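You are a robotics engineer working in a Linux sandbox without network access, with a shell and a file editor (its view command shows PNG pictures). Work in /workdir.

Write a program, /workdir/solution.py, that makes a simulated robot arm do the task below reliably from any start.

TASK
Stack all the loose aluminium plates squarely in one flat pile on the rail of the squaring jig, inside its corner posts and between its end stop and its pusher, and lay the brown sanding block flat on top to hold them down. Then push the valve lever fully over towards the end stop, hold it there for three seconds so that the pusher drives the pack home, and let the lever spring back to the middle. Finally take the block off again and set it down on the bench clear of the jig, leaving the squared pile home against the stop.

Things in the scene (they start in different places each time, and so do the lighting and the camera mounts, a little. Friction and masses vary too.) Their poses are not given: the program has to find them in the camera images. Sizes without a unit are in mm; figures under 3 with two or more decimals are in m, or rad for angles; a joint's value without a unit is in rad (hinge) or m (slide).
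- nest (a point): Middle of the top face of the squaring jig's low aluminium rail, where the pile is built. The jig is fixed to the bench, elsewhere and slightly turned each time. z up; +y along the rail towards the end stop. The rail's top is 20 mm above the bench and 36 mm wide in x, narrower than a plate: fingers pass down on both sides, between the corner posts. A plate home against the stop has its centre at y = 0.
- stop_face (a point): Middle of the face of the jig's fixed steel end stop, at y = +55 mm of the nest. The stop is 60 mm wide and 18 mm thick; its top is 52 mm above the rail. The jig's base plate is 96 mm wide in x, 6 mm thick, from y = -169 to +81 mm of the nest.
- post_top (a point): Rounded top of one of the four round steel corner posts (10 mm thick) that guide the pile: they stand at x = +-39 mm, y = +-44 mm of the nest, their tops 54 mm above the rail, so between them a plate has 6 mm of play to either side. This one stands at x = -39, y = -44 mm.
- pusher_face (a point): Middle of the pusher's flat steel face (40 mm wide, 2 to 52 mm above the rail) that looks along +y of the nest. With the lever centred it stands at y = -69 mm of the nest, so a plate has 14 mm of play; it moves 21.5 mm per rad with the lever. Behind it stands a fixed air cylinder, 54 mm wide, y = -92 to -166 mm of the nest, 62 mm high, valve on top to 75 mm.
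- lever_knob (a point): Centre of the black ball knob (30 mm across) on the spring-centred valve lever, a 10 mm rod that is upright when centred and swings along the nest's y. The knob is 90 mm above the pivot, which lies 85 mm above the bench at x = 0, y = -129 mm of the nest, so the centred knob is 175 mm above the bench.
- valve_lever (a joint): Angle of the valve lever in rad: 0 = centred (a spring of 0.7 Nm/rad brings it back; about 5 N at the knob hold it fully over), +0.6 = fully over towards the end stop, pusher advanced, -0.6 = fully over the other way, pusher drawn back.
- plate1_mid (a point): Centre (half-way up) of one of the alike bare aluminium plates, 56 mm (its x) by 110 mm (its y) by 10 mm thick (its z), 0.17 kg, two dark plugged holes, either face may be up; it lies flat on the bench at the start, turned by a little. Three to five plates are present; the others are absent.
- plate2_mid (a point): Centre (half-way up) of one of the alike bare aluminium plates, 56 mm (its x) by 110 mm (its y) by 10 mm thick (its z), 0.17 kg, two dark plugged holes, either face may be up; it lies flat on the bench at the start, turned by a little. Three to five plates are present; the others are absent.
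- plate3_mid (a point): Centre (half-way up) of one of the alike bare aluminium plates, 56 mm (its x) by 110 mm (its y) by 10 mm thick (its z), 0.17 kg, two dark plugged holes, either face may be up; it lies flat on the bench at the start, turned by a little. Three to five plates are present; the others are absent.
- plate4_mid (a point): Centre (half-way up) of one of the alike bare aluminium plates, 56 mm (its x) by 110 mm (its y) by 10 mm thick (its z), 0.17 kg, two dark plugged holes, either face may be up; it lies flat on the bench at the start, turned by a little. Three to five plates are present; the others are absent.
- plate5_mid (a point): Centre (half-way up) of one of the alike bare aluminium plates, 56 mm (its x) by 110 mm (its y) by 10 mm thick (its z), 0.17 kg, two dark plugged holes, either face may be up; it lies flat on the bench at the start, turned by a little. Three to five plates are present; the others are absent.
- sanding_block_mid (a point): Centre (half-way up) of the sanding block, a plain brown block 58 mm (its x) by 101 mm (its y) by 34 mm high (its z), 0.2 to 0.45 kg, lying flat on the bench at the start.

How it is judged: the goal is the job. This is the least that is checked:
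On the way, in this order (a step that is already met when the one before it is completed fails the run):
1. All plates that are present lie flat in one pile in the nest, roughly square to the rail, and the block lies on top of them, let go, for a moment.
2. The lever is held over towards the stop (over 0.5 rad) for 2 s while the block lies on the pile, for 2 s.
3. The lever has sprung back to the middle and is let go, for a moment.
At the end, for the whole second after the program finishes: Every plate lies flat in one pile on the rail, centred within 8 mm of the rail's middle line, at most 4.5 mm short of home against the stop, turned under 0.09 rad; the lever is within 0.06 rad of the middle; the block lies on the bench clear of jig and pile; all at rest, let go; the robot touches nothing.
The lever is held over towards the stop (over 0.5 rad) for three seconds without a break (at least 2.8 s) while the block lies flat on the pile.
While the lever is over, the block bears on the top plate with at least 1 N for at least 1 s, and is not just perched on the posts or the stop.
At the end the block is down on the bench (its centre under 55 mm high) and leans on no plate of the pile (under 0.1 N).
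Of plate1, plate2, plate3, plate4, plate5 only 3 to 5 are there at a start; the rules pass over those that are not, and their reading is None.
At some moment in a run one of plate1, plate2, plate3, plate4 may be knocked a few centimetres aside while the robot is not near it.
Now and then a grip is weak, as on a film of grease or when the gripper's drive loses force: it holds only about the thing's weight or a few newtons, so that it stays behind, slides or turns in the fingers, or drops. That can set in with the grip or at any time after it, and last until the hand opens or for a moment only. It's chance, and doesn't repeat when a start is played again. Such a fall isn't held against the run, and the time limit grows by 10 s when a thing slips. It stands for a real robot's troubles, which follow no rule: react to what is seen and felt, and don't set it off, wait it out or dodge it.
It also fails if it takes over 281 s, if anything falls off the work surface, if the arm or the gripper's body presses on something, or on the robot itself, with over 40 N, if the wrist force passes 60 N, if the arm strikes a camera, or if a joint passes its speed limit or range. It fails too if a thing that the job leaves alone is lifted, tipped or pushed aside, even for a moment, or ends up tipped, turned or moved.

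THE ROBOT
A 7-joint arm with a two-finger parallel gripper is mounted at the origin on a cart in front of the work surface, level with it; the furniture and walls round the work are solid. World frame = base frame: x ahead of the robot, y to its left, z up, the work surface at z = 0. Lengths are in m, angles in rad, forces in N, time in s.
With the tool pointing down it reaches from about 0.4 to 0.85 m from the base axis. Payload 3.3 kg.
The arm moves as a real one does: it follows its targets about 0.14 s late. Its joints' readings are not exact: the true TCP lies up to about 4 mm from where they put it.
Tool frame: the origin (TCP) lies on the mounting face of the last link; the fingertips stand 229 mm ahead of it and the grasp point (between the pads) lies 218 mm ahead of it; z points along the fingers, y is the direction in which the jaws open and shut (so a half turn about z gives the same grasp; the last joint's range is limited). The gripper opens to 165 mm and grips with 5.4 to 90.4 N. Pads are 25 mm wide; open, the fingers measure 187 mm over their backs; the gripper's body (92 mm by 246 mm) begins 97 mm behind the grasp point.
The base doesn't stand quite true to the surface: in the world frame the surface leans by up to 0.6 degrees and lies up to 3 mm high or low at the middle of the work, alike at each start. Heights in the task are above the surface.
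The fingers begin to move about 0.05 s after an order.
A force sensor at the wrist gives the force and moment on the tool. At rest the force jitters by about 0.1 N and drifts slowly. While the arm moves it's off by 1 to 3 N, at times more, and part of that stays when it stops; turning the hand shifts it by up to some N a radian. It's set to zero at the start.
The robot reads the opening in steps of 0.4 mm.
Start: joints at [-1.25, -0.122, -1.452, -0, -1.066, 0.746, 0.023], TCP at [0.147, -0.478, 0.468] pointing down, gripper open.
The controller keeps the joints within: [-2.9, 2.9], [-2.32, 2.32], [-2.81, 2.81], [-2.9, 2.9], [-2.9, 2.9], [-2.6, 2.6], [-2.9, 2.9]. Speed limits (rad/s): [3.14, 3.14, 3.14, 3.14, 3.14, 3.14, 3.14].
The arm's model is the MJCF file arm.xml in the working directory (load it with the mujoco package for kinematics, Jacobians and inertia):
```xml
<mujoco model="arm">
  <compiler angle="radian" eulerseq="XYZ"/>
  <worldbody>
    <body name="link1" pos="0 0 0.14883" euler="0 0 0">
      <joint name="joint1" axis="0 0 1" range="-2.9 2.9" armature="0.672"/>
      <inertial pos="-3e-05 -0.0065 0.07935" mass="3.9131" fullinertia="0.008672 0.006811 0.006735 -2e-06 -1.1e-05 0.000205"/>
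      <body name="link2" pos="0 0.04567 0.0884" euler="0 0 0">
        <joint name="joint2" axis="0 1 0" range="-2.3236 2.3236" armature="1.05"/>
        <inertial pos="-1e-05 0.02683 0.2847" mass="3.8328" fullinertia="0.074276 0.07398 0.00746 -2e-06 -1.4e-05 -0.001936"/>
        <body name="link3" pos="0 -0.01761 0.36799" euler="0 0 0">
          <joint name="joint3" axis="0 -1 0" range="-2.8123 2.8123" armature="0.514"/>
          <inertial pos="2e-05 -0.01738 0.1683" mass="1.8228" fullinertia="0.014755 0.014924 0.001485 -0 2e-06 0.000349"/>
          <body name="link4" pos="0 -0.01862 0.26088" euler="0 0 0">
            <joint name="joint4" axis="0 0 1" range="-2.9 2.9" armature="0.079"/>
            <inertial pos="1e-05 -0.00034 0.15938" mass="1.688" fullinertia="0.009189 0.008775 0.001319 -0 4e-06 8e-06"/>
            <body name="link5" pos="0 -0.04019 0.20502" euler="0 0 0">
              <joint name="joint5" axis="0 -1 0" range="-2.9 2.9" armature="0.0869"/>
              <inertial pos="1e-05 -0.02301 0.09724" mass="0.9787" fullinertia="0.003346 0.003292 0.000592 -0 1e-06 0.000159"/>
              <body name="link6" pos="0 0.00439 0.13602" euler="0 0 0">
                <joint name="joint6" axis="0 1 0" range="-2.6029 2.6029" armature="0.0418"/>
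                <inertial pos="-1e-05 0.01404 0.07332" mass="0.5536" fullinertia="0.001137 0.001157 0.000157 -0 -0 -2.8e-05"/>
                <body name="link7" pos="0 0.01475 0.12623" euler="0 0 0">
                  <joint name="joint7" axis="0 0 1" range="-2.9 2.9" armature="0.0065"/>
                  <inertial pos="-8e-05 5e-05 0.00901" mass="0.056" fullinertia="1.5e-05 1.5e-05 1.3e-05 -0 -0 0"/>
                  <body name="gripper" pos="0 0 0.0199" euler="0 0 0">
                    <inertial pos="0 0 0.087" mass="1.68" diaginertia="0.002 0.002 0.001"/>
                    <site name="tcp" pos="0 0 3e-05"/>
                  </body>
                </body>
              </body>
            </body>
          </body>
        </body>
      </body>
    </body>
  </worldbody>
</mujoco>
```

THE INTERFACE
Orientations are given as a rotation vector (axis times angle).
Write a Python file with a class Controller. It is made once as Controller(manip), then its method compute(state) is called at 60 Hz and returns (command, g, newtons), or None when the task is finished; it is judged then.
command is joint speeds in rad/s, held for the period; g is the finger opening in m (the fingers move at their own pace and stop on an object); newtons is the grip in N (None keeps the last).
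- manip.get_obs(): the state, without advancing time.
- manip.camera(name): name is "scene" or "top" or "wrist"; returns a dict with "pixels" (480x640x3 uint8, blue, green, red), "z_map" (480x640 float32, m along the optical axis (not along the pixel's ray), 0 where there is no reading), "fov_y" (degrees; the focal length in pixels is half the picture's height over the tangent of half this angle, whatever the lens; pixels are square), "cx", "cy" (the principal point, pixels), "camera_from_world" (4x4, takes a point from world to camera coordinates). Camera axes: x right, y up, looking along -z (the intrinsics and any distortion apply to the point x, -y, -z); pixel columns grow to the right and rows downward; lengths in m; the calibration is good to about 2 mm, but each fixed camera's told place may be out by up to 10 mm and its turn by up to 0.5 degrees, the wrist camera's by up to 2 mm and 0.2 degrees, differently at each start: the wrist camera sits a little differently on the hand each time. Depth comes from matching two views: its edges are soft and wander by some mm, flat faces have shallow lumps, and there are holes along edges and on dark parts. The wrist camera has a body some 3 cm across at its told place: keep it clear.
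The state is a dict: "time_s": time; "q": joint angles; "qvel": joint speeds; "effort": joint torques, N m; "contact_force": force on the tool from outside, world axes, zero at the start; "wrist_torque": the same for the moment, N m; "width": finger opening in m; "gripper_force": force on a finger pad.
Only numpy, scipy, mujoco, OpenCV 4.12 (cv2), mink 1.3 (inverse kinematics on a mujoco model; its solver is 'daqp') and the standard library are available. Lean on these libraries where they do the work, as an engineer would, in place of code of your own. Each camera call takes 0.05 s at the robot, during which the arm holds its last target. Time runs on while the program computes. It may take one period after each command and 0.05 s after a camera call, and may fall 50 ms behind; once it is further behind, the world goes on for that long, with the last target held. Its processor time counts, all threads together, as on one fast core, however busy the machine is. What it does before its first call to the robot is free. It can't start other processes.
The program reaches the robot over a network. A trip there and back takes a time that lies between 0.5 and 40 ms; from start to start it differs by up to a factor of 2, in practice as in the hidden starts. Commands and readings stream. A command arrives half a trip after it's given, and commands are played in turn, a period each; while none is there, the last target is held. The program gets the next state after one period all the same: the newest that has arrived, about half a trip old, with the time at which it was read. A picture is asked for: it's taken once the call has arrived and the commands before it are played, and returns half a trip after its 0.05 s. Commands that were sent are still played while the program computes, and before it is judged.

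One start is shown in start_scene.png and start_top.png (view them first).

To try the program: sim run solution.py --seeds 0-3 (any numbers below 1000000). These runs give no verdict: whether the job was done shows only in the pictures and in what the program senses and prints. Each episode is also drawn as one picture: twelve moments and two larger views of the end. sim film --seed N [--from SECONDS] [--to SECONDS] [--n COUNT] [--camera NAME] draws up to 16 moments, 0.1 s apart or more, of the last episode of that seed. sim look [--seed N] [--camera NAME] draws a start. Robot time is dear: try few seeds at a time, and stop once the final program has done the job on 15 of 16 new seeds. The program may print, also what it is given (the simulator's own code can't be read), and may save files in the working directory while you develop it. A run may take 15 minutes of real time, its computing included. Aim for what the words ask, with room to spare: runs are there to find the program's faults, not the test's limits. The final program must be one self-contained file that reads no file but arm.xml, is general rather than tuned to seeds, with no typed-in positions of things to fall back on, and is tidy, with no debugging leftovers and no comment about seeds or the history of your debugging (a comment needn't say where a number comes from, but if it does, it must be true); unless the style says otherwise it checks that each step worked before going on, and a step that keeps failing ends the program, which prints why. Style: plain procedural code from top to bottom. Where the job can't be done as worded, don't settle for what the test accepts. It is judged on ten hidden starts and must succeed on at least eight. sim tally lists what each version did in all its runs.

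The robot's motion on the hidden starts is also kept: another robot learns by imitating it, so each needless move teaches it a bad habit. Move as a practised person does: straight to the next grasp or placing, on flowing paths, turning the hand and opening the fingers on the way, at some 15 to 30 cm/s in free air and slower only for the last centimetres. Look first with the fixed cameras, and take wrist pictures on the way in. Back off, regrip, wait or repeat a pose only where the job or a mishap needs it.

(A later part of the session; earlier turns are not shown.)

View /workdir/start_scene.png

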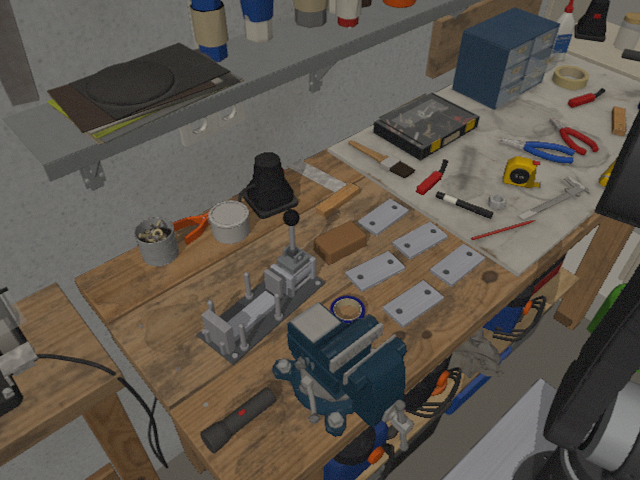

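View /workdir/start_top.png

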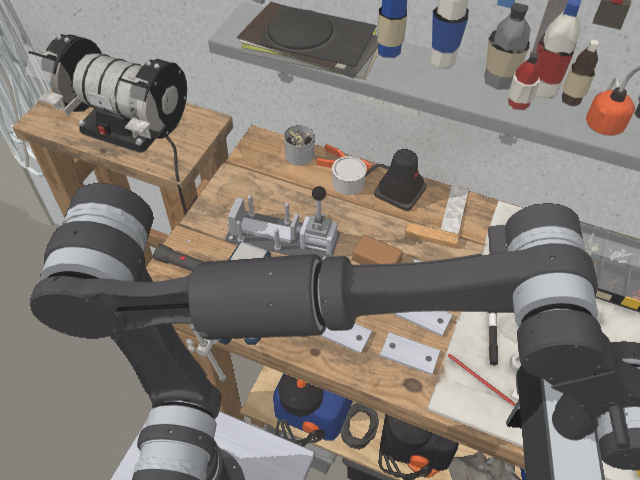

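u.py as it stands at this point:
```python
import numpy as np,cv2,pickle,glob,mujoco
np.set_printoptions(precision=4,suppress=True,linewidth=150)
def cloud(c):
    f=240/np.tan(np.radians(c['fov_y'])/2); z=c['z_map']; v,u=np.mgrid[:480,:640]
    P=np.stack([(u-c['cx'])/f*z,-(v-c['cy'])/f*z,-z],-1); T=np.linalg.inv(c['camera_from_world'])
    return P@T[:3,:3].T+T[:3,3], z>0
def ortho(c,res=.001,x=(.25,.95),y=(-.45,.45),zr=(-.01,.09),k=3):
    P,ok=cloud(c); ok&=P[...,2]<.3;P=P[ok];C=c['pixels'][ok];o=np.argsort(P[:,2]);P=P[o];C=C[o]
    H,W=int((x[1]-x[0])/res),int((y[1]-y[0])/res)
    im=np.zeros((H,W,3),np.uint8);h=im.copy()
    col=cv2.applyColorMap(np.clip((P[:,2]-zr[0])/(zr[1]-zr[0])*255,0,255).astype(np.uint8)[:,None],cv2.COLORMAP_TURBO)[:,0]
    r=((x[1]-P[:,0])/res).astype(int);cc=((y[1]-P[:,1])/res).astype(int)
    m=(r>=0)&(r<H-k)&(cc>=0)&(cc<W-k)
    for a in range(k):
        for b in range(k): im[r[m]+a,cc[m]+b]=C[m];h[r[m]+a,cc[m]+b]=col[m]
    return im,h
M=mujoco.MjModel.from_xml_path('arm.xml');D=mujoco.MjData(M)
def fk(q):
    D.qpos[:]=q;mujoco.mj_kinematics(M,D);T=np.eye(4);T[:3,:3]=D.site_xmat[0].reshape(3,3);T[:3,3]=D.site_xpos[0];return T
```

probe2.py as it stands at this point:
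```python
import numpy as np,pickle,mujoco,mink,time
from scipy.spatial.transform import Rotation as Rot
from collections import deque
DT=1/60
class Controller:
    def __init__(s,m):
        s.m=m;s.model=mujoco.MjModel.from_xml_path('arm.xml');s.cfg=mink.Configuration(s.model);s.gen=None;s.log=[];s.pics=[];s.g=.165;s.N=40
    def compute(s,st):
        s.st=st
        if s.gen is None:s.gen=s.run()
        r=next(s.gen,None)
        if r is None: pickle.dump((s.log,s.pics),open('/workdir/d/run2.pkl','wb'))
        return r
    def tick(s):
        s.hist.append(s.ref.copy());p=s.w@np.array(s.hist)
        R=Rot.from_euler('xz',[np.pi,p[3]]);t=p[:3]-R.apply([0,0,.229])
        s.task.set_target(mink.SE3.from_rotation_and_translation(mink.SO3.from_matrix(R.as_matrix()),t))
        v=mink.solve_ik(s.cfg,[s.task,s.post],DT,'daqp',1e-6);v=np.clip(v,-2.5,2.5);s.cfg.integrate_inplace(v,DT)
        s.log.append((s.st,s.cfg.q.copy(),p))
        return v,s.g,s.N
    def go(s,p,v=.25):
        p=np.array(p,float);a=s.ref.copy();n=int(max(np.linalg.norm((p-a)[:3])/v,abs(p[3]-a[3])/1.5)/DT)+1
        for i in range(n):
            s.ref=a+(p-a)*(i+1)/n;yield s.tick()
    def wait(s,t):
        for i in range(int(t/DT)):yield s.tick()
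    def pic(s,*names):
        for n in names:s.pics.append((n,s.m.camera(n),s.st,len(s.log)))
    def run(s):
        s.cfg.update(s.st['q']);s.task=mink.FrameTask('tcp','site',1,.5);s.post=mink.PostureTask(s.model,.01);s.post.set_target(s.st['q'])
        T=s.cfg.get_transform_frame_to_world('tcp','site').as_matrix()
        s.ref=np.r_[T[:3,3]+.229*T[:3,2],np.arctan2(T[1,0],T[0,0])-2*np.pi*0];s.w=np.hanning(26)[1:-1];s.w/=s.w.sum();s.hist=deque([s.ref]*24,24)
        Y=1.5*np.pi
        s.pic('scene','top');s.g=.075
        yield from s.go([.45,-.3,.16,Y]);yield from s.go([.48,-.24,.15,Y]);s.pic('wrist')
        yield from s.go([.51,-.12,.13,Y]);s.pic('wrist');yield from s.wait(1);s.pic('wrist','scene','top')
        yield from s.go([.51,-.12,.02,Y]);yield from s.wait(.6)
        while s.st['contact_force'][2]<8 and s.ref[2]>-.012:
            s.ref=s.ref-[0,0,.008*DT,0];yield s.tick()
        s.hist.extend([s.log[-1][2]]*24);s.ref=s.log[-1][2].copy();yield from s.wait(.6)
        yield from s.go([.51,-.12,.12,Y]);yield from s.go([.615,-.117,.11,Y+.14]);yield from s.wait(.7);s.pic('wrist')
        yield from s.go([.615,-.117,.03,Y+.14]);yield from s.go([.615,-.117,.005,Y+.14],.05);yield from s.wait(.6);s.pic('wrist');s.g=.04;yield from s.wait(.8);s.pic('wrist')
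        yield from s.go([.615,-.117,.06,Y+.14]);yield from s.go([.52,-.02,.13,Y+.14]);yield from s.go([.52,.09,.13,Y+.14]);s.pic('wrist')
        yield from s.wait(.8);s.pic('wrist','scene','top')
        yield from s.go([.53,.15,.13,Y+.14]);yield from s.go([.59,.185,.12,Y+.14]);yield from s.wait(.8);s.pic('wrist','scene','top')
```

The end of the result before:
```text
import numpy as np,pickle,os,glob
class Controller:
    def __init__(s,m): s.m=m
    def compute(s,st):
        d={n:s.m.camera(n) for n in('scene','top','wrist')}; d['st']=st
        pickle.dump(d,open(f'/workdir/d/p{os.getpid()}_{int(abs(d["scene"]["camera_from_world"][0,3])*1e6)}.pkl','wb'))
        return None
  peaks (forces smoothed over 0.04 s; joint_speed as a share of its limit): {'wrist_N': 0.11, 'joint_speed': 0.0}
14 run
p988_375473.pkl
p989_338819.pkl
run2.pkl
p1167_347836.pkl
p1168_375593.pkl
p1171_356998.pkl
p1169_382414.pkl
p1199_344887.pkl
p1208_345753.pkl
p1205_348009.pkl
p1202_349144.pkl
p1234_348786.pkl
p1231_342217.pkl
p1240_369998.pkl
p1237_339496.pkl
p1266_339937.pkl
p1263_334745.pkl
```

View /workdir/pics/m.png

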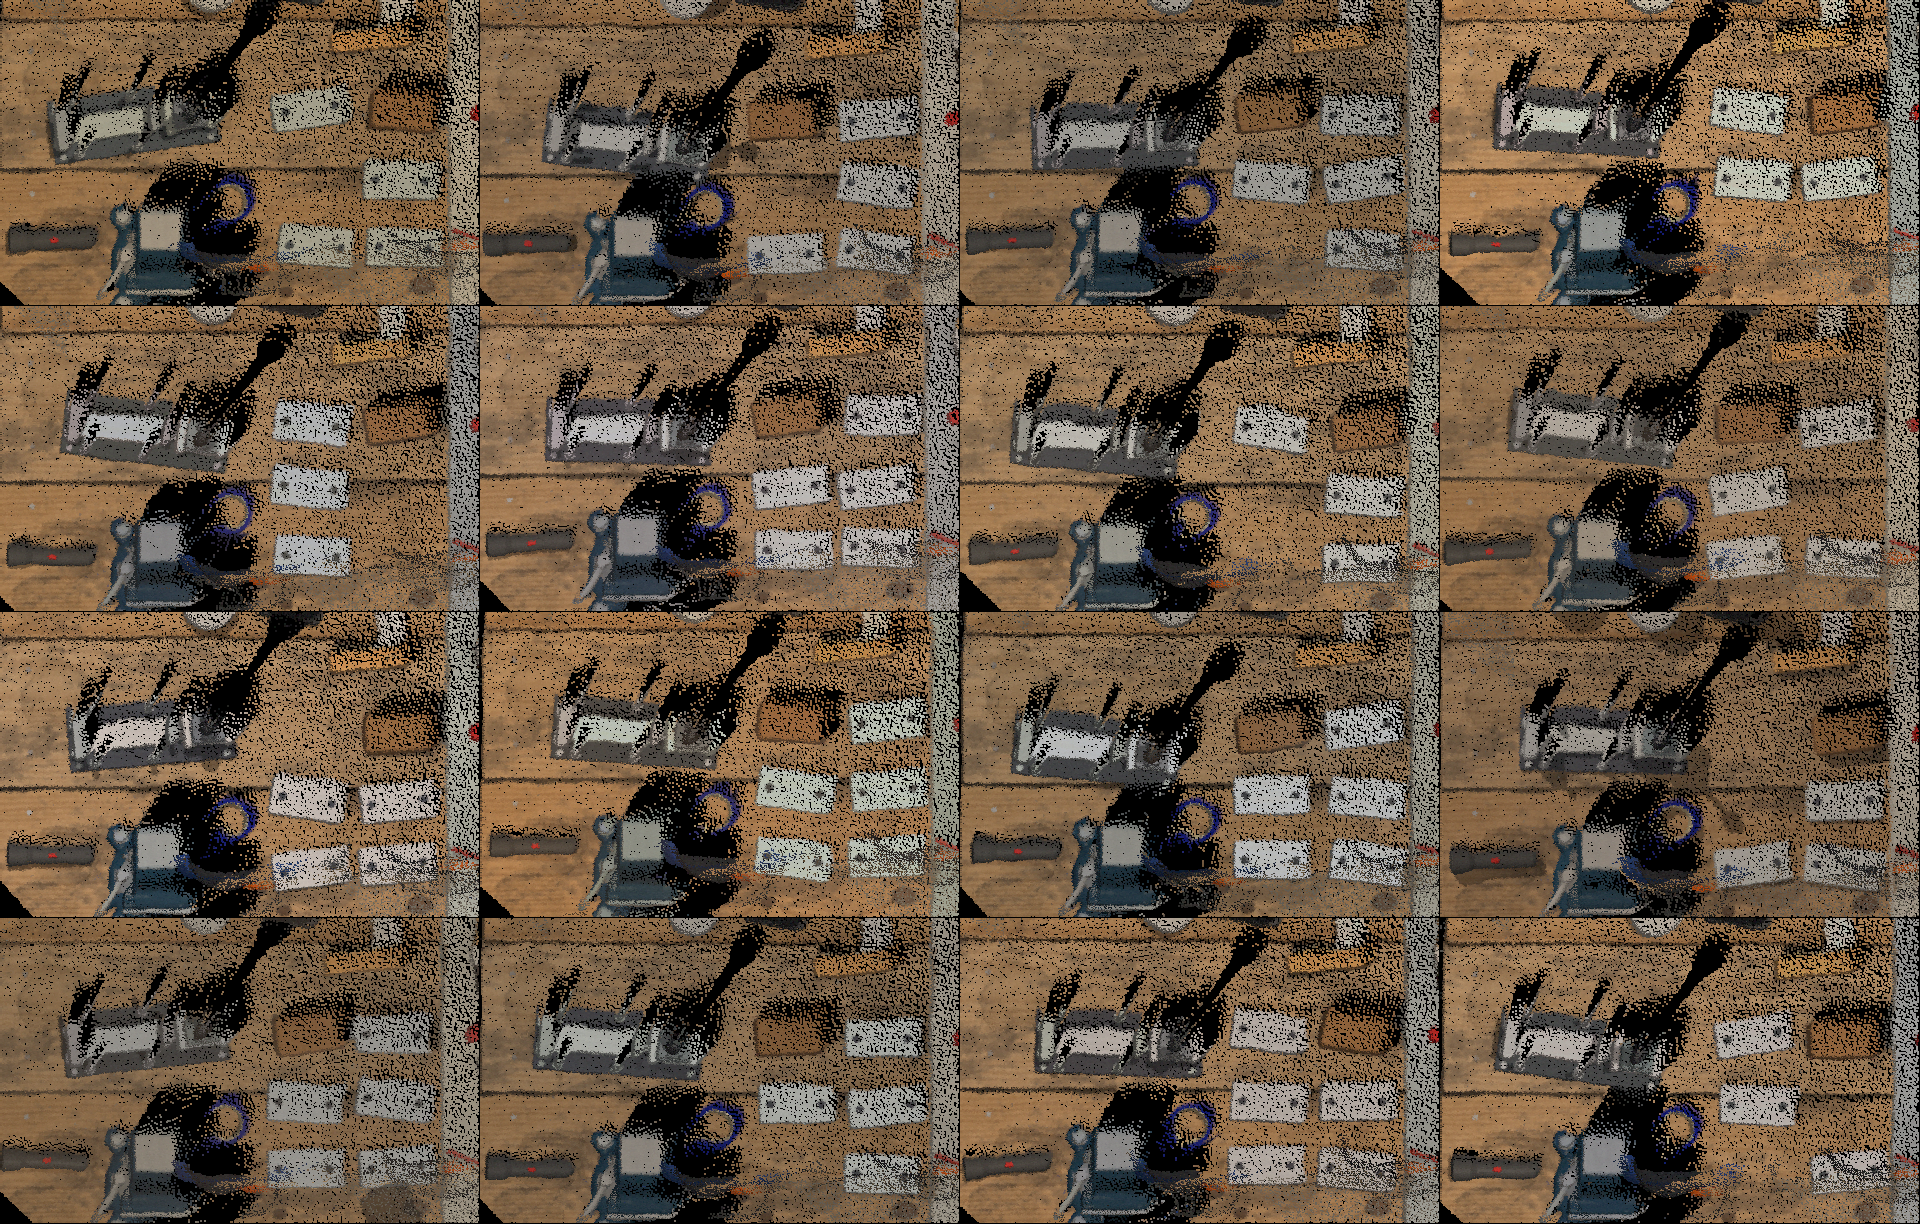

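```bash
cd /workdir; cat > head.py <<'E'
"""Stack the plates in the squaring jig, square them with the valve lever, put the block away.

The job is written as generators that yield one arm command per control period; do_job() is the top.

Poses are 4x4 matrices in the robot's frame. A plate's or the block's pose is the middle of its upper
face (x across, y along, z up). The hand's pose is the point between the fingertips, with x across
the jaws, y towards the wrist camera and z up the fingers, so a grasp has the axes of what it holds.
"""
from collections import deque
from itertools import combinations, product
from types import SimpleNamespace

import cv2
import mink
import mujoco
import numpy as np
from scipy.optimize import least_squares
from scipy.spatial.transform import Rotation

cv2.setNumThreads(1)

PLATE = SimpleNamespace(name="plate", size=np.array([0.056, 0.110, 0.010]), grey=True, bite=0.007)
BLOCK = SimpleNamespace(name="block", size=np.array([0.058, 0.101, 0.034]), grey=False, bite=0.024)
HOLE_SIZE, HOLE_PITCH = 0.012, 0.076

# The jig in the nest's frame; boxes are (centre, half sizes).
RAIL_HEIGHT = 0.020
KNOB, KNOB_RADIUS = np.array([0.0, -0.129, 0.155]), 0.015
LEVER_LENGTH, LEVER_OVER = 0.090, 0.6
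POST, POST_RADIUS = np.array([0.039, 0.044, 0.049]), 0.005
JIG_BOXES = np.array([
    [[0, -0.044, -0.017], [0.048, 0.125, 0.003]],   # base plate
    [[0, -0.010, -0.007], [0.018, 0.065, 0.007]],   # rail
    [[0, 0.064, 0.019], [0.030, 0.009, 0.033]],     # end stop
    [[0, -0.074, 0.027], [0.020, 0.005, 0.025]],    # pusher
    [[0, -0.129, 0.014], [0.027, 0.037, 0.028]],    # cylinder
])


# ---------------------------------------------------------------- geometry

def pose_of(x=0.0, y=0.0, z=0.0, roll=0.0, pitch=0.0, yaw=0.0):
    pose = np.eye(4)
    pose[:3, :3] = Rotation.from_euler("XYZ", [roll, pitch, yaw]).as_matrix()
    pose[:3, 3] = x, y, z
    return pose


def vector_of(pose):
    """The inverse of pose_of, with the yaw wrapped round the middle of the last joint's range."""
    roll, pitch, yaw = Rotation.from_matrix(pose[:3, :3]).as_euler("XYZ")
    return np.array([*pose[:3, 3], roll, pitch, (yaw + 1.5 * np.pi) % (2 * np.pi) - 1.5 * np.pi])


def to_world(pose, points):
    return points @ pose[:3, :3].T + pose[:3, 3]


def to_local(pose, points):
    return (points - pose[:3, 3]) @ pose[:3, :3]


def frame_at(origin, normal, along):
    """The pose at origin with z on the normal and y as near to `along` as it can be."""
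    across = np.cross(along, normal)
    across /= np.linalg.norm(across)
    pose = np.eye(4)
    pose[:3] = np.column_stack([across, np.cross(normal, across), normal, origin])
    return pose


def distance(a, b):
    """Horizontal distance between two poses."""
    return np.linalg.norm(a[:2, 3] - b[:2, 3])


def angle_between(a, b):
    return np.arccos(np.clip(a @ b, -1, 1))


def box_distance(points, centre, half):
    """Signed distance of points from a box, in two or three dimensions."""
    d = np.abs(points - centre) - half
    return np.linalg.norm(np.maximum(d, 0), axis=-1) + np.minimum(d.max(axis=-1), 0)


def jig_distance(points):
    """Signed distance from the jig (less its lever) of points in the nest's frame."""
    to_post = np.abs(points) - POST
    to_post[:, 2] = np.maximum(points[:, 2] - POST[2], 0)
    posts = np.linalg.norm(to_post, axis=1) - POST_RADIUS
    return np.min([posts] + [box_distance(points, *box) for box in JIG_BOXES], axis=0)


def fit_plane(points, pose, bands, stiffness=0.0):
    """Move a pose's xy plane onto the points in ever narrower bands; stiffness resists tilting."""
    local = to_local(pose, points)
    middle = local[:, :2].mean(axis=0)
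    basis = np.column_stack([local[:, :2] - middle, np.ones(len(local))])
    plane = np.array([0, 0, np.median(local[:, 2])])
    for band in bands:
        near = np.abs(basis @ plane - local[:, 2]) < band
        a, b = basis[near], local[near, 2]
        plane = np.linalg.solve(a.T @ a + np.diag([stiffness * len(a)] * 2 + [0]) + 1e-9 * np.eye(3), a.T @ b)
    normal = pose[:3, :3] @ np.array([-plane[0], -plane[1], 1])
    origin = to_world(pose, np.array([0, 0, plane[2] - plane[:2] @ middle]))
    return frame_at(origin, normal / np.linalg.norm(normal), pose[:3, 1])


# ---------------------------------------------------------------- pictures

def make_view(picture, correction):
    """A picture with its camera's pose, moved by the correction (a pose in the robot's frame)."""
    return SimpleNamespace(
        pixels=picture["pixels"], depth=picture["z_map"], centre=np.array([picture["cx"], picture["cy"]]),
        focal=picture["z_map"].shape[0] / 2 / np.tan(np.radians(picture["fov_y"]) / 2),
        pose=correction @ np.linalg.inv(picture["camera_from_world"]))


def back_project(view, cols, rows, depth):
    x, y = (cols - view.centre[0]) / view.focal, (rows - view.centre[1]) / view.focal
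    return to_world(view.pose, np.stack([x * depth, -y * depth, -depth], axis=-1))


def is_grey(colours):
    blue, green, red = np.moveaxis(colours, -1, 0)
    brightest = np.maximum(np.maximum(blue, green), red)
    return brightest - np.minimum(np.minimum(blue, green), red) < 0.28 * brightest


def cloud(view, step):
    """Points and colours of every step-th pixel that has a depth."""
    rows, cols = step * np.array(np.nonzero(view.depth[::step, ::step]))
    return back_project(view, cols, rows, view.depth[rows, cols]), view.pixels[rows, cols]


def sight(view, points):
    """What the camera sees towards the points: positions, colours, and where it has a reading."""
    local = to_local(view.pose, points)
    pixel = np.rint(view.centre + view.focal * local[..., :2] / local[..., 2:] * [-1, 1]).astype(int)
    inside = np.clip(pixel, 0, np.array(view.depth.shape[::-1]) - 1)
    cols, rows = inside[..., 0], inside[..., 1]
    depth = view.depth[rows, cols]
    seen = to_world(view.pose, local * (depth / -local[..., 2])[..., None])
    return seen, view.pixels[rows, cols], (depth > 0) & (pixel == inside).all(axis=-1)


def grid(half, step):
    """A grid of points in the plane z = 0, centred on the origin."""
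    nx, ny = np.rint(np.asarray(half[:2]) / step).astype(int)
    x, y = np.meshgrid(np.arange(-nx, nx + 1) * step, np.arange(-ny, ny + 1) * step)
    return np.stack([x, y, np.zeros_like(x)], axis=-1)


def in_reach(points):
    return (points[..., 0] > 0.25) & (np.hypot(points[..., 0], points[..., 1]) < 0.85)


def find_bench(view):
    """The plane of the wooden bench top, as a pose."""
    points, colours = cloud(view, 6)
    points = points[~is_grey(colours) & in_reach(points) & (np.abs(points[:, 2]) < 0.025)]
    return fit_plane(points, pose_of(*points.mean(axis=0)), (0.010, 0.006, 0.004, 0.003))


def levelling(view):
    """The correction that turns a fixed camera about itself and lifts it so the bench is at z = 0."""
    bench = find_bench(view)
    correction = np.eye(4)
    correction[:3, :3] = Rotation.align_vectors([0, 0, 1], bench[:3, 2])[0].as_matrix()
    correction[:3, 3] = view.pose[:3, 3] - to_world(correction, view.pose[:3, 3])
    correction[2, 3] -= to_world(correction, bench[:3, 3])[2]
    return correction


# ---------------------------------------------------------------- finding things

def find_holes(view):
    """Positions of the dark spots of a plugged hole's size on grey metal."""
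    shade = cv2.cvtColor(view.pixels, cv2.COLOR_BGR2GRAY)
    width = 2 * int(HOLE_SIZE * view.focal / view.pose[2, 3] * 0.7) + 1
    around = cv2.morphologyEx(cv2.blur(shade, (3, 3)), cv2.MORPH_CLOSE, np.ones((width, width), np.uint8))
    _, _, stats, centres = cv2.connectedComponentsWithStats((shade < 0.72 * around).astype(np.uint8))
    holes = []
    for (left, top, w, h, area), centre in zip(stats[1:], centres[1:]):
        if area < 5 or max(w, h) > width + 2 or area < 0.5 * w * h:
            continue
        patch = np.s_[max(top - 1, 0):top + h + 1, max(left - 1, 0):left + w + 1]
        depths = view.depth[patch][view.depth[patch] > 0]
        if len(depths) and is_grey(view.pixels[patch]).mean() > 0.7:
            depth = np.median(depths)
            hole = back_project(view, *centre, depth)
            if 0.6 < max(w, h) * depth / view.focal / HOLE_SIZE < 1.5 and in_reach(hole) and -0.01 < hole[2] < 0.2:
                holes.append(hole)
    return holes


def find_plates(view):
    """Poses of the plates that show both their holes."""
    face = grid(PLATE.size / 2 - 0.005, 0.003).reshape(-1, 3)
    plates = []
    for a, b in combinations(find_holes(view), 2):
        if abs(np.linalg.norm(a - b) - HOLE_PITCH) > 0.008:
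            continue
        along = (a - b) / np.linalg.norm(a - b)
        up = np.array([0, 0, 1]) - along[2] * along
        pose = frame_at((a + b) / 2, up / np.linalg.norm(up), along)
        for _ in range(2):
            seen, colours, valid = sight(view, to_world(pose, face))
            metal = valid & is_grey(colours) & (np.linalg.norm(seen - pose[:3, 3], axis=1) < 0.08)
            if metal.mean() < 0.5:
                break
            pose = fit_plane(seen[metal], pose, (0.02, 0.008, 0.004))
        else:
            on_face = metal & (np.abs(to_local(pose, seen)[:, 2]) < 0.005)
            if on_face.sum() > 0.85 * valid.sum():
                plates.append((on_face.sum() / valid.sum(), pose))
    distinct = []
    for _, pose in sorted(plates, key=lambda plate: -plate[0]):
        if all(distance(pose, other) > 0.045 for other in distinct):
            distinct.append(pose)
    return distinct


def find_block(view):
    """Pose of the upper face of the brown block, or None."""
    rows, cols = np.mgrid[:view.depth.shape[0]:2, :view.depth.shape[1]:2]
    points = back_project(view, cols, rows, view.depth[::2, ::2])
    brown = cv2.inRange(cv2.cvtColor(view.pixels[::2, ::2].copy(), cv2.COLOR_BGR2HSV), (6, 100, 25), (20, 190, 255))
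    raised = (brown > 0) & (view.depth[::2, ::2] > 0) & in_reach(points) & (np.abs(points[..., 2] - 0.09) < 0.07)
    count, labels, stats, _ = cv2.connectedComponentsWithStats(raised.astype(np.uint8))
    for label in 1 + np.argsort(-stats[1:, 4])[:min(count, 4)]:
        lump = points[labels == label]
        if len(lump) < 40:
            break
        upper = lump[lump[:, 2] > np.percentile(lump[:, 2], 35)]
        pose = fit_plane(upper, pose_of(*upper.mean(axis=0)), (0.02, 0.008, 0.004, 0.003, 0.003))
        local = to_local(pose, lump)
        face = local[np.abs(local[:, 2]) < 0.004, :2].astype(np.float32)
        (x, y), (w, h), degrees = cv2.minAreaRect(face)
        if 0.025 < min(w, h) < 0.075 and 0.075 < max(w, h) < 0.120:
            return pose @ pose_of(x, y, yaw=np.radians(degrees + (90 if w > h else 0)))
    return None


def fit_face(view, kind, guess, reach, turn=0.12):
    """Fit the outline of a thing's upper face within `reach` of a guess; None if it is not there.

    Parts that something nearer hides count neither way, so the end that shows past the hand is enough.
    """
    half, step, rim = kind.size[:2] / 2, 0.001, 0.006
    seen, colours, valid = sight(view, to_world(guess, grid(half, 2 * step)))
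    face = valid & (is_grey(colours) == kind.grey) & (np.abs(to_local(guess, seen)[..., 2]) < 0.009)
    if face.sum() < 30:
        return None
    plane = fit_plane(seen[face], guess, (0.006, 0.003, 0.002), stiffness=1e-4)
    cells = grid(half + rim + reach + turn * half[::-1], step)
    seen, colours, valid = sight(view, to_world(plane, cells))
    height = (seen - plane[:3, 3]) @ plane[:3, 2]
    marks = np.where((is_grey(colours) == kind.grey) & (height > -0.003), 1, -1) * (valid & (height < 0.004))

    def outline(points, x, y, yaw):
        c, s = np.cos(yaw), np.sin(yaw)
        return box_distance((points - [x, y]) @ np.array([[c, -s], [s, c]]), 0, half)

    coarse = marks[::2, ::2].astype(np.float32)
    stamp = grid(half + rim + turn * half[::-1], 2 * step)[..., :2]
    trials = []
    for yaw in np.linspace(-turn, turn, 2 * round(turn / 0.06) + 1):
        d = outline(stamp, 0, 0, yaw)
        template = (np.where(d < 0, 1, -1) * np.where(np.abs(d) < rim, 1, 0.2 * (d < 0))).astype(np.float32)
        _, score, _, (col, row) = cv2.minMaxLoc(cv2.matchTemplate(coarse, template, cv2.TM_CCORR))
        trials.append((score, *(cells[2 * row, 2 * col, :2] - stamp[0, 0]), yaw))
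    start = np.array(max(trials)[1:])
    edge = (np.abs(outline(cells[..., :2], *start)) < rim) & (marks != 0)
    points, sides = cells[edge][:, :2], marks[edge]
    if len(points) < 500:
        return None
    x, y, yaw = least_squares(lambda p: sides + np.tanh(outline(points, *p) / 0.0012), start,
                              x_scale=[1, 1, 20], xtol=1e-2, ftol=1e-3, max_nfev=8).x
    inner = outline(points, x, y, yaw) < 0
    if inner.sum() < 250 or (sides[inner] > 0).mean() < 0.8 or (sides[~inner] < 0).mean() < 0.5:
        return None
    return plane @ pose_of(x, y, yaw=yaw)


def fit_jig(points, guess, scales):
    """Slide and turn the jig's model onto the points; returns the nest's pose and the share that fits."""
    for scale in scales:
        local = to_local(guess, points)
        local = local[(jig_distance(local) < 4 * scale) & (local[:, 2] > -RAIL_HEIGHT + 0.003)]
        local = local[::len(local) // 1500 + 1]
        fit = least_squares(lambda p: jig_distance(to_local(pose_of(*p[:3], yaw=p[3]), local)), np.zeros(4),
                            loss="cauchy", f_scale=scale, x_scale=[1, 1, 1, 10], ftol=1e-3, max_nfev=8)
        guess = guess @ pose_of(*fit.x[:3], yaw=fit.x[3])
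    return guess, np.mean(np.abs(fit.fun) < 2 * scales[-1])


def find_jig(view):
    """Rough pose of the nest: swing the model round whatever stands as high as the knob. Or None."""
    points, _ = cloud(view, 1)
    points = points[in_reach(points)]
    high = points[np.abs(points[:, 2] - RAIL_HEIGHT - KNOB[2]) < 0.012]
    low = points[(points[:, 2] > 0.012) & (points[:, 2] < 0.08)][::6]
    best, best_count = None, 100
    while len(high):
        together = np.linalg.norm(high - high[0], axis=1) < 0.04
        knob, high = high[together].mean(axis=0), high[~together]
        near = low[np.linalg.norm(low[:, :2] - knob[:2], axis=1) < 0.22]
        for yaw in np.arange(-0.6, 0.61, 0.06):
            pose = pose_of(*knob[:2], RAIL_HEIGHT, yaw=yaw) @ pose_of(y=-KNOB[1])
            count = np.sum(np.abs(jig_distance(to_local(pose, near))) < 0.006)
            if count > best_count:
                best, best_count = pose, count
    return None if best is None else fit_jig(points[::2], best, (0.005, 0.002))[0]

E
cat > t1.py <<'E'
from u import *
from head import *
import os,time
def draw(im,v,pose,half,col=(0,0,255),s=1):
    p=to_local(v.pose,to_world(pose,np.array([[-1,-1,0],[1,-1,0],[1,1,0],[-1,1,0]])*np.r_[half[:2],0]))
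    px=(v.centre+v.focal*p[:,:2]/p[:,2:]*[-1,1]+.5)*s-.5
    cv2.polylines(im,[np.rint(px*16).astype(np.int32)],True,col,1,cv2.LINE_AA,4)
def drawjig(im,v,j,s=1):
    for c,h in JIG_BOXES:draw(im,v,j@pose_of(c[0],c[1],c[2]+h[2]),h,(0,255,0),s)
    for a,b in product((1,-1),(1,-1)):
        for z in(.049,-.014):draw(im,v,j@pose_of(a*.039,b*.044,z),np.array([.005,.005]),(0,255,255),s)
if __name__=='__main__':
  I=[]
  for f in sorted(glob.glob('d/p*'),key=os.path.getmtime):
    d=pickle.load(open(f,'rb'));t0=time.time()
    v=make_view(d['scene'],np.eye(4));v=make_view(d['scene'],levelling(v));t1=time.time()
    P=find_plates(v);t2=time.time();b=find_block(v);t3=time.time();j=find_jig(v);t4=time.time()
    print(len(P),len(find_holes(v)),np.round([[p[2,3]*1e3,np.degrees(np.arccos(p[2,2]))] for p in P],1).tolist(),vector_of(b).round(3),vector_of(j).round(3),np.diff([t0,t1,t2,t3,t4]).round(3))
    im=v.pixels.copy()
    for p in P:draw(im,v,p,PLATE.size/2)
    draw(im,v,b,BLOCK.size/2);drawjig(im,v,j);I.append(im[160:380,140:520])
  cv2.imwrite('pics/m.png',np.vstack([np.hstack(I[i:i+4]) for i in range(0,16,4)]))
  log,pics=pickle.load(open('d/run2.pkl','rb'))
  s=pics[0][1];v=make_view(s,levelling(make_view(s,np.eye(4))));P=find_plates(v);b=find_block(v);j=find_jig(v)
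  print([vector_of(p) for p in P],vector_of(b),vector_of(j))
  pts,_=cloud(v,1)
  for z in np.arange(.29,.40,.01):
    m=(pts[:,2]>z)&(pts[:,2]<z+.01)&(pts[:,0]>.66)&(pts[:,1]>-.3)&(pts[:,1]<.3);print(round(z,2),m.sum(),np.percentile(pts[m,0],[2,20,50]))
  I=[]
  for n,c,st,k in pics:
    if n!='wrist':continue
    w=make_view(c,np.eye(4));im=cv2.resize(w.pixels,None,fx=2,fy=2);B=find_bench(w);print(k,'holes',[vector_of(p).round(4) for p in find_plates(w)])
    for p,kd in [(p,PLATE) for p in P]+[(b,BLOCK)]:
        o=p[:3,3].copy();o[2]=kd.size[2]+B[2,3]-(o[:2]-B[:2,3])@B[:2,2]
        t=time.time();r=fit_face(w,kd,frame_at(o,B[:3,2],p[:3,1]),.02);t=time.time()-t
        if r is not None:print('   ',kd.name,vector_of(r).round(4),((r-p)[:2,3]*1e3).round(1),round(t,3));draw(im,w,r,kd.size/2,s=2)
    if k>800:
        t=time.time();r,q=fit_jig(cloud(w,3)[0],frame_at(j[:3,3],B[:3,2],j[:3,1]),(.004,.001));print('  jig',vector_of(r),q,time.time()-t);drawjig(im,w,r,2);I.append(im[:600,400:1000])
  cv2.imwrite('pics/w.png',np.hstack(I))
E
OMP_NUM_THREADS=1 python t1.py
```

View /workdir/pics/m.png

View /workdir/pics/w.png

```text
4 14 [[9.9, 2.3], [9.1, 0.4], [9.2, 0.0], [8.6, 1.5]] [ 0.622 -0.258  0.032 -0.022  0.019 -3.19 ] [ 0.603  0.19   0.022 -0.     0.     0.153] [0.002 0.012 0.006 0.164]
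4 20 [[10.1, 2.7], [10.4, 0.7], [8.9, 2.6], [9.4, 3.1]] [ 0.609 -0.108  0.033 -0.03  -0.042  0.055] [ 0.585  0.165  0.021 -0.     0.    -0.1  ] [0.001 0.01  0.004 0.141]
4 15 [[8.6, 1.1], [10.1, 3.6], [10.2, 1.2], [9.6, 2.0]] [ 0.62  -0.109  0.033 -0.002  0.013  0.025] [ 0.586  0.166  0.022 -0.     0.     0.047] [0.001 0.008 0.004 0.142]
3 13 [[9.2, 2.9], [9.9, 0.9], [9.0, 1.3]] [ 0.623 -0.251  0.033  0.006  0.003  0.162] [ 0.615  0.19   0.021 -0.     0.    -0.037] [0.001 0.008 0.003 0.124]
3 15 [[9.7, 1.3], [8.2, 0.3], [8.7, 0.9]] [ 0.619 -0.247  0.033  0.02  -0.052  0.119] [ 0.615  0.174  0.021 -0.     0.    -0.105] [0.001 0.008 0.003 0.144]
5 17 [[8.7, 1.9], [10.4, 1.9], [9.2, 2.6], [10.3, 1.2], [9.3, 1.4]] [ 0.623 -0.108  0.034  0.003 -0.011  0.088] [ 0.603  0.17   0.021 -0.     0.    -0.012] [0.001 0.009 0.004 0.159]
3 21 [[10.5, 2.7], [10.5, 1.6], [9.5, 2.1]] [ 0.7    0.398  0.047  0.014 -0.007 -4.203] [ 0.6    0.189  0.021 -0.     0.    -0.065] [0.001 0.011 0.004 0.151]
4 16 [[10.5, 1.5], [9.4, 2.0], [11.6, 1.1], [10.1, 0.6]] [ 0.613 -0.117  0.033  0.013 -0.004  0.011] [ 0.613  0.158  0.022 -0.     0.    -0.087] [0.001 0.01  0.003 0.132]
4 14 [[10.6, 2.7], [9.6, 2.1], [9.3, 2.8], [9.9, 0.7]] [ 0.606 -0.252  0.032  0.005 -0.017  0.062] [ 0.605  0.162  0.021 -0.     0.     0.103] [0.001 0.009 0.003 0.133]
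5 20 [[9.3, 3.2], [10.0, 0.8], [10.1, 2.0], [10.1, 1.2], [8.9, 2.3]] [ 0.618 -0.11   0.032 -0.008  0.018 -3.242] [ 0.611  0.165  0.021 -0.     0.    -0.053] [0.003 0.011 0.005 0.176]
5 17 [[10.3, 1.4], [10.8, 0.6], [9.7, 2.1], [9.6, 1.7], [8.9, 3.6]] [0.706 0.415 0.046 0.011 0.009 1.559] [ 0.586  0.192  0.021 -0.     0.    -0.072] [0.002 0.011 0.003 0.128]
3 15 [[11.0, 2.0], [10.4, 1.7], [9.7, 3.4]] [ 0.612 -0.255  0.035 -0.003  0.003  0.158] [ 0.605  0.151  0.022 -0.     0.    -0.005] [0.001 0.008 0.004 0.163]
5 19 [[10.9, 2.4], [10.1, 2.1], [11.1, 3.2], [10.2, 0.8], [10.0, 2.2]] [ 0.615 -0.118  0.033  0.004  0.028  0.131] [ 0.606  0.171  0.021 -0.     0.     0.138] [0.001 0.009 0.004 0.141]
4 22 [[10.8, 0.3], [9.4, 2.8], [10.0, 3.2], [10.0, 3.8]] [ 0.611 -0.111  0.033  0.013  0.002  0.044] [ 0.606  0.189  0.021 -0.     0.    -0.057] [0.001 0.009 0.004 0.117]
5 15 [[8.9, 2.0], [9.5, 0.6], [8.8, 1.8], [10.2, 2.5], [8.4, 0.8]] [ 0.616 -0.246  0.032  0.012 -0.024 -3.294] [ 0.605  0.151  0.021 -0.     0.    -0.012] [0.001 0.01  0.004 0.132]
3 17 [[10.2, 2.0], [9.6, 1.3], [9.6, 1.2]] [ 0.606 -0.259  0.033 -0.007  0.033  0.012] [ 0.6    0.176  0.021 -0.     0.    -0.123] [0.001 0.009 0.003 0.157]
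[array([ 0.4189, -0.127 ,  0.0099,  0.013 ,  0.0378, -3.2198]), array([ 0.4174, -0.2606,  0.0091, -0.002 ,  0.0064, -3.177 ]), array([ 0.5186, -0.2554,  0.0092, -0.0002, -0.0003, -3.1793]), array([ 0.6263, -0.1201,  0.0086, -0.0179, -0.0181, -3.0021])] [ 0.6217 -0.2584  0.0324 -0.0216  0.0187 -3.1902] [ 0.6035  0.1898  0.0216 -0.      0.      0.1532]
0.29 12 [0.8034 0.8054 0.807 ]
0.3 30 [0.7874 0.7889 0.7916]
0.31 84 [0.7745 0.7781 0.7818]
0.32 186 [0.7621 0.7654 0.7683]
0.33 669 [0.7533 0.7549 0.7566]
0.34 1630 [0.7516 0.7535 0.7547]
0.35 2035 [0.7516 0.7537 0.7552]
0.36 7529 [0.7475 0.7639 0.8089]
0.37 2254 [0.7479 0.7545 0.773 ]
0.38 6337 [0.7538 0.7686 0.8306]
0.39 3759 [0.7617 0.7873 0.8547]
0.4 3032 [0.7829 0.8123 0.8545]
131 holes [array([ 0.5011, -0.2501,  0.0086,  0.0036,  0.0139, -0.0159])]
    plate [ 0.4022 -0.1227  0.0104  0.0038  0.0194 -3.2185] [-16.7   4.3] 0.01
    plate [ 0.4    -0.2557  0.0102  0.0017  0.0168 -3.1699] [-17.4   5. ] 0.01
    plate [ 0.5004 -0.2502  0.0086  0.0035  0.018  -3.1564] [-18.2   5.2] 0.011
    plate [ 0.6064 -0.1136  0.0066  0.0084  0.0195 -2.9935] [-19.9   6.5] 0.009
162 holes [array([ 0.6076, -0.1145,  0.0066,  0.0037,  0.0165,  0.1592]), array([ 0.4022, -0.1235,  0.0106, -0.0004,  0.0109, -0.0729])]
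    plate [ 0.4026 -0.1236  0.0105 -0.0005  0.0153 -3.2119] [-16.2   3.4] 0.01
    plate [ 0.4011 -0.2552  0.0105  0.0034  0.014  -3.1856] [-16.4   5.5] 0.009
    plate [ 0.6067 -0.1145  0.0065  0.0009  0.0168 -2.984 ] [-19.6   5.6] 0.012
    block [ 0.6029 -0.2573  0.0303 -0.0034  0.0165 -3.2412] [-18.8   1.2] 0.011
222 holes [array([ 0.6075, -0.1144,  0.0067, -0.0014,  0.0169,  0.1578]), array([ 0.4023, -0.1235,  0.0107,  0.0019,  0.0156, -0.0734])]
    plate [ 0.4032 -0.1233  0.0106  0.0023  0.0171 -3.2078] [-15.7   3.7] 0.01
    plate [ 0.607  -0.1142  0.0067 -0.0014  0.0241 -2.9843] [-19.3   5.8] 0.011
628 holes [array([ 0.4029, -0.1237,  0.011 ,  0.0016,  0.0161, -0.0694])]
    plate [ 0.4041 -0.1232  0.0109 -0.0001  0.02   -3.2163] [-14.8   3.8] 0.013
    plate [ 0.4019 -0.2547  0.0109  0.0018  0.0256 -3.1719] [-15.5   6. ] 0.009
    plate [ 0.6084 -0.1149  0.0073 -0.0049  0.0163 -2.9794] [-17.9   5.2] 0.009
714 holes []
    plate [ 0.6081 -0.1151  0.0069 -0.0024  0.0263 -2.9943] [-18.2   5. ] 0.011
762 holes []
    plate [ 0.6088 -0.1147  0.0068 -0.0035  0.0228 -2.9754] [-17.4   5.3] 0.009
840 holes []
    plate [ 0.4031 -0.1227  0.0112 -0.004   0.0179 -3.2089] [-15.8   4.3] 0.008
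  jig [ 0.5884  0.1901  0.0314 -0.0018  0.0176  0.1415] 0.7360621030345801 0.053689002990722656
888 holes []
  jig [ 0.5836  0.1921  0.0181 -0.0014  0.0177  0.1431] 0.9440559440559441 0.0495305061340332
968 holes []
  jig [ 0.5831  0.1923  0.0188 -0.0038  0.0166  0.1301] 0.9296956977964324 0.041490793228149414
```

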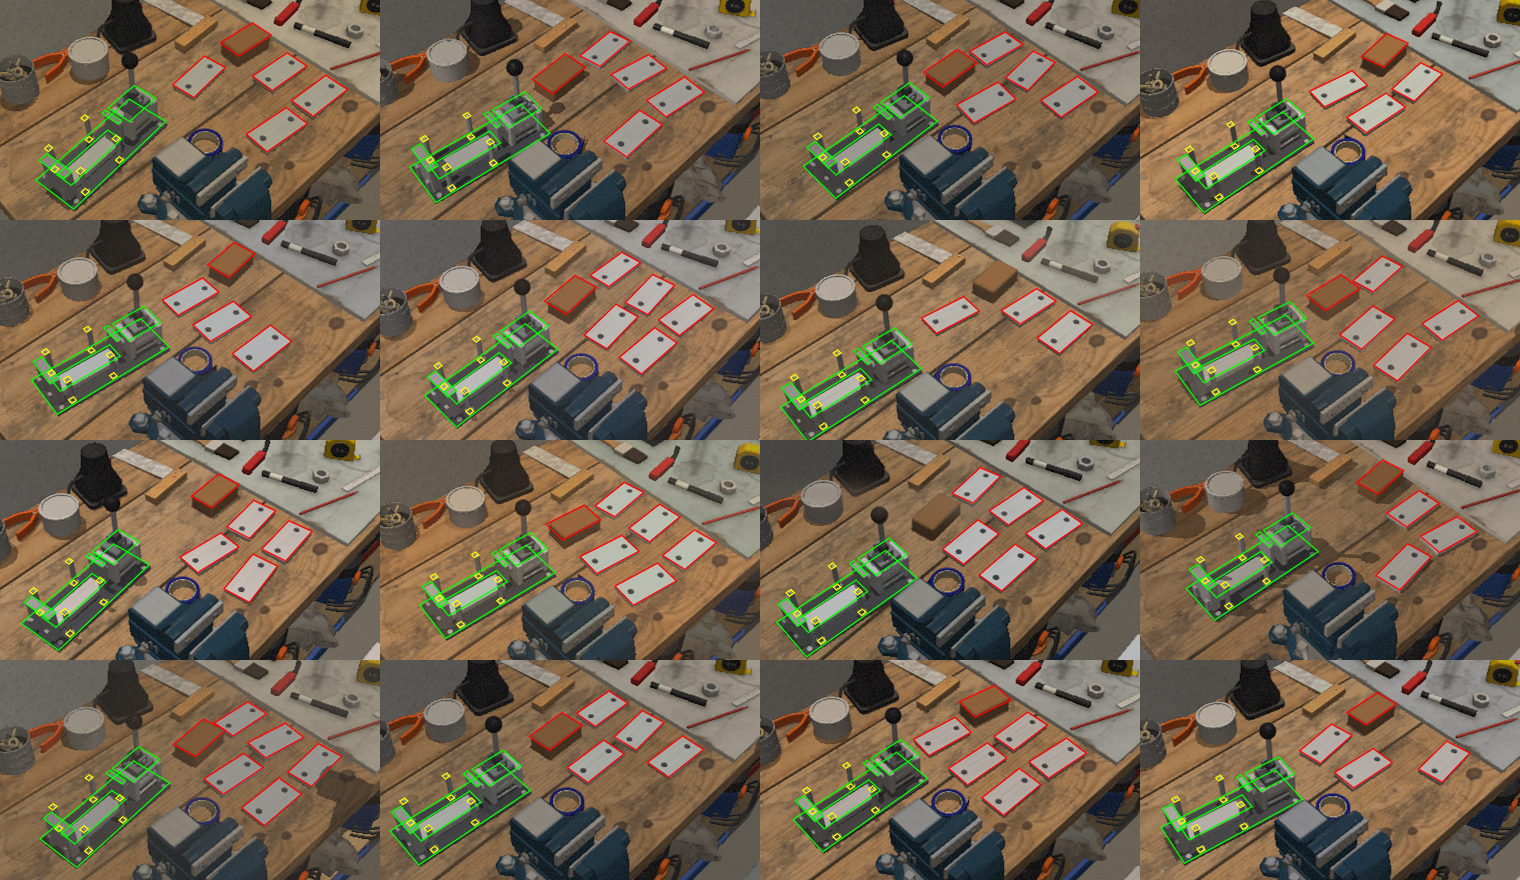

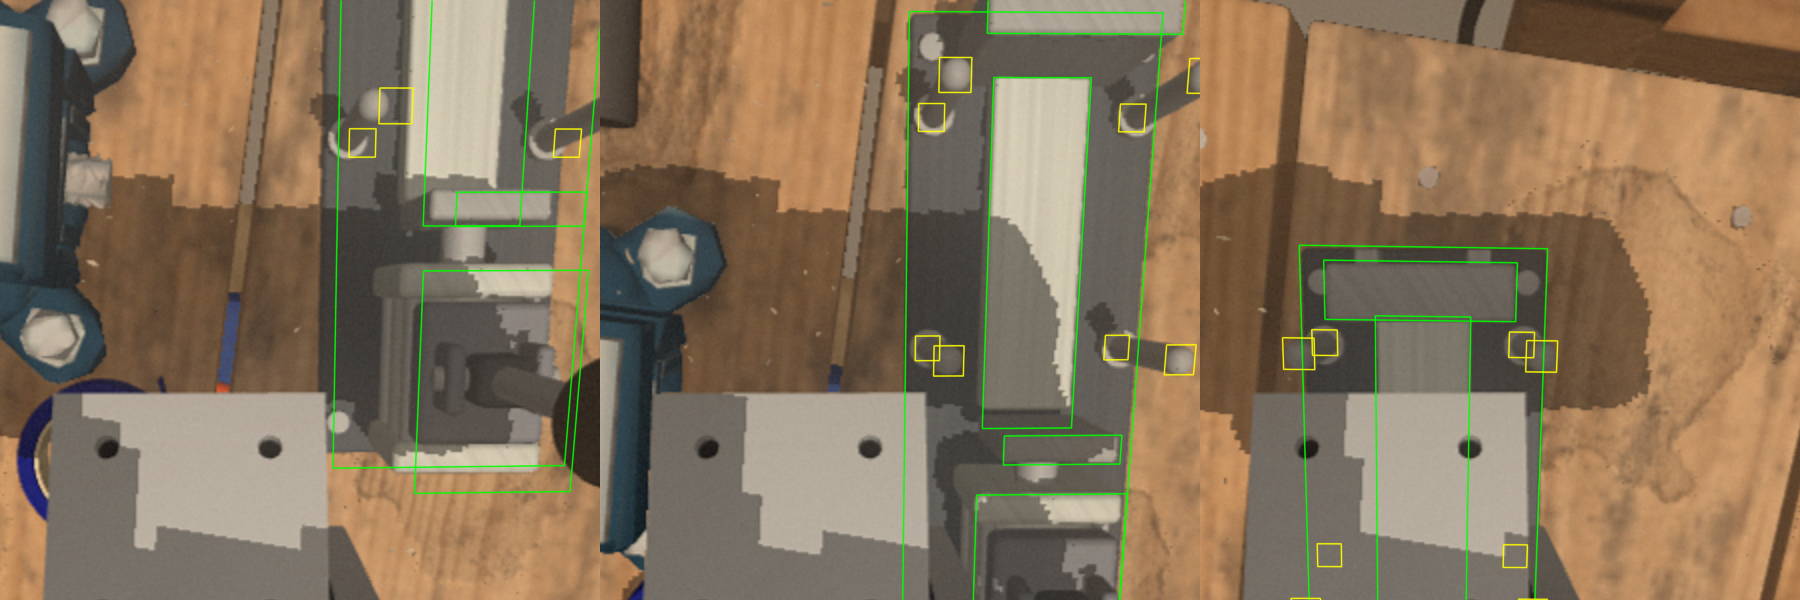

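```bash
cd /workdir; python -c "
from u import *
from head import *
log,pics=pickle.load(open('d/run2.pkl','rb'))
s=pics[0][1];L=pose_of(-.018,.005)@levelling(make_view(s,np.eye(4)))
im=np.zeros((900,1600,3),np.uint8)
for n,c,st,k in pics[2:]:
  if n!='scene':continue
  p,col=cloud(make_view(c,L),1);q=to_local(fk(st['q']),p);m=(abs(q[:,0])<.15)&(abs(q[:,1])<.2)&(q[:,2]>-.2)&(q[:,2]<.235);q=q[m]
  im[((q[:,2]+.2)*2000).astype(int),((q[:,1]+.2)*2000).astype(int)]=255;im[((q[:,2]+.2)*2000).astype(int),((q[:,0]+.6)*2000).astype(int)]=255
for i in range(0,900,100):im[i]|=np.uint8([0,0,120])
for i in range(0,1600,100):im[:,i]|=np.uint8([0,0,120])
cv2.imwrite('pics/m.png',im)
import os
for f in sorted(glob.glob('d/p*'),key=os.path.getmtime)[:8]:
  w=make_view(pickle.load(open(f,'rb'))['wrist'],np.linalg.inv(fk(st['q']*0+pickle.load(open(f,'rb'))['st']['q'])));p,_=cloud(w,1)
  m=(p[:,2]>.175)&(p[:,2]<.215)&(abs(p[:,0])<.008)&(abs(abs(p[:,1])-.0826)<.006);a=np.median(p[m&(p[:,1]>0),1]);b=np.median(p[m&(p[:,1]<0),1])
  m=(p[:,2]>.15)&(p[:,2]<.21)&(p[:,0]<-.008)&(abs(abs(p[:,1])-.089)<.003)
  print(round((a+b)/2*1e3,2),round((a-b)*1e3,1),np.median(p[m,0])*1e3,np.median(w.depth[230:290,270:320])*1e3,np.median(p[(abs(p[:,2]-.1)<.01)&(abs(p[:,0]+.05)<.005)&(abs(p[:,1])<.008),2])*1e3)
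"
```

View /workdir/pics/m.png

```text
2.01 165.3 -11.364645077684067 78.2971 95.16909304233143
0.37 165.7 -10.723913483689007 79.315575 96.25551591890292
0.57 165.8 -12.180427620902545 77.654594 94.4696070223485
0.12 165.7 -13.55079819657028 78.56655 95.46219351271694
0.63 165.8 -12.730600191358015 79.59591 96.5646997124492
-0.01 165.7 -12.082092430051262 77.11673 93.8480991691782
1.07 165.8 -11.973331623128185 78.084915 94.9332561505982
2.0 166.3 -10.774787480834068 80.03384 97.00692663844688
```

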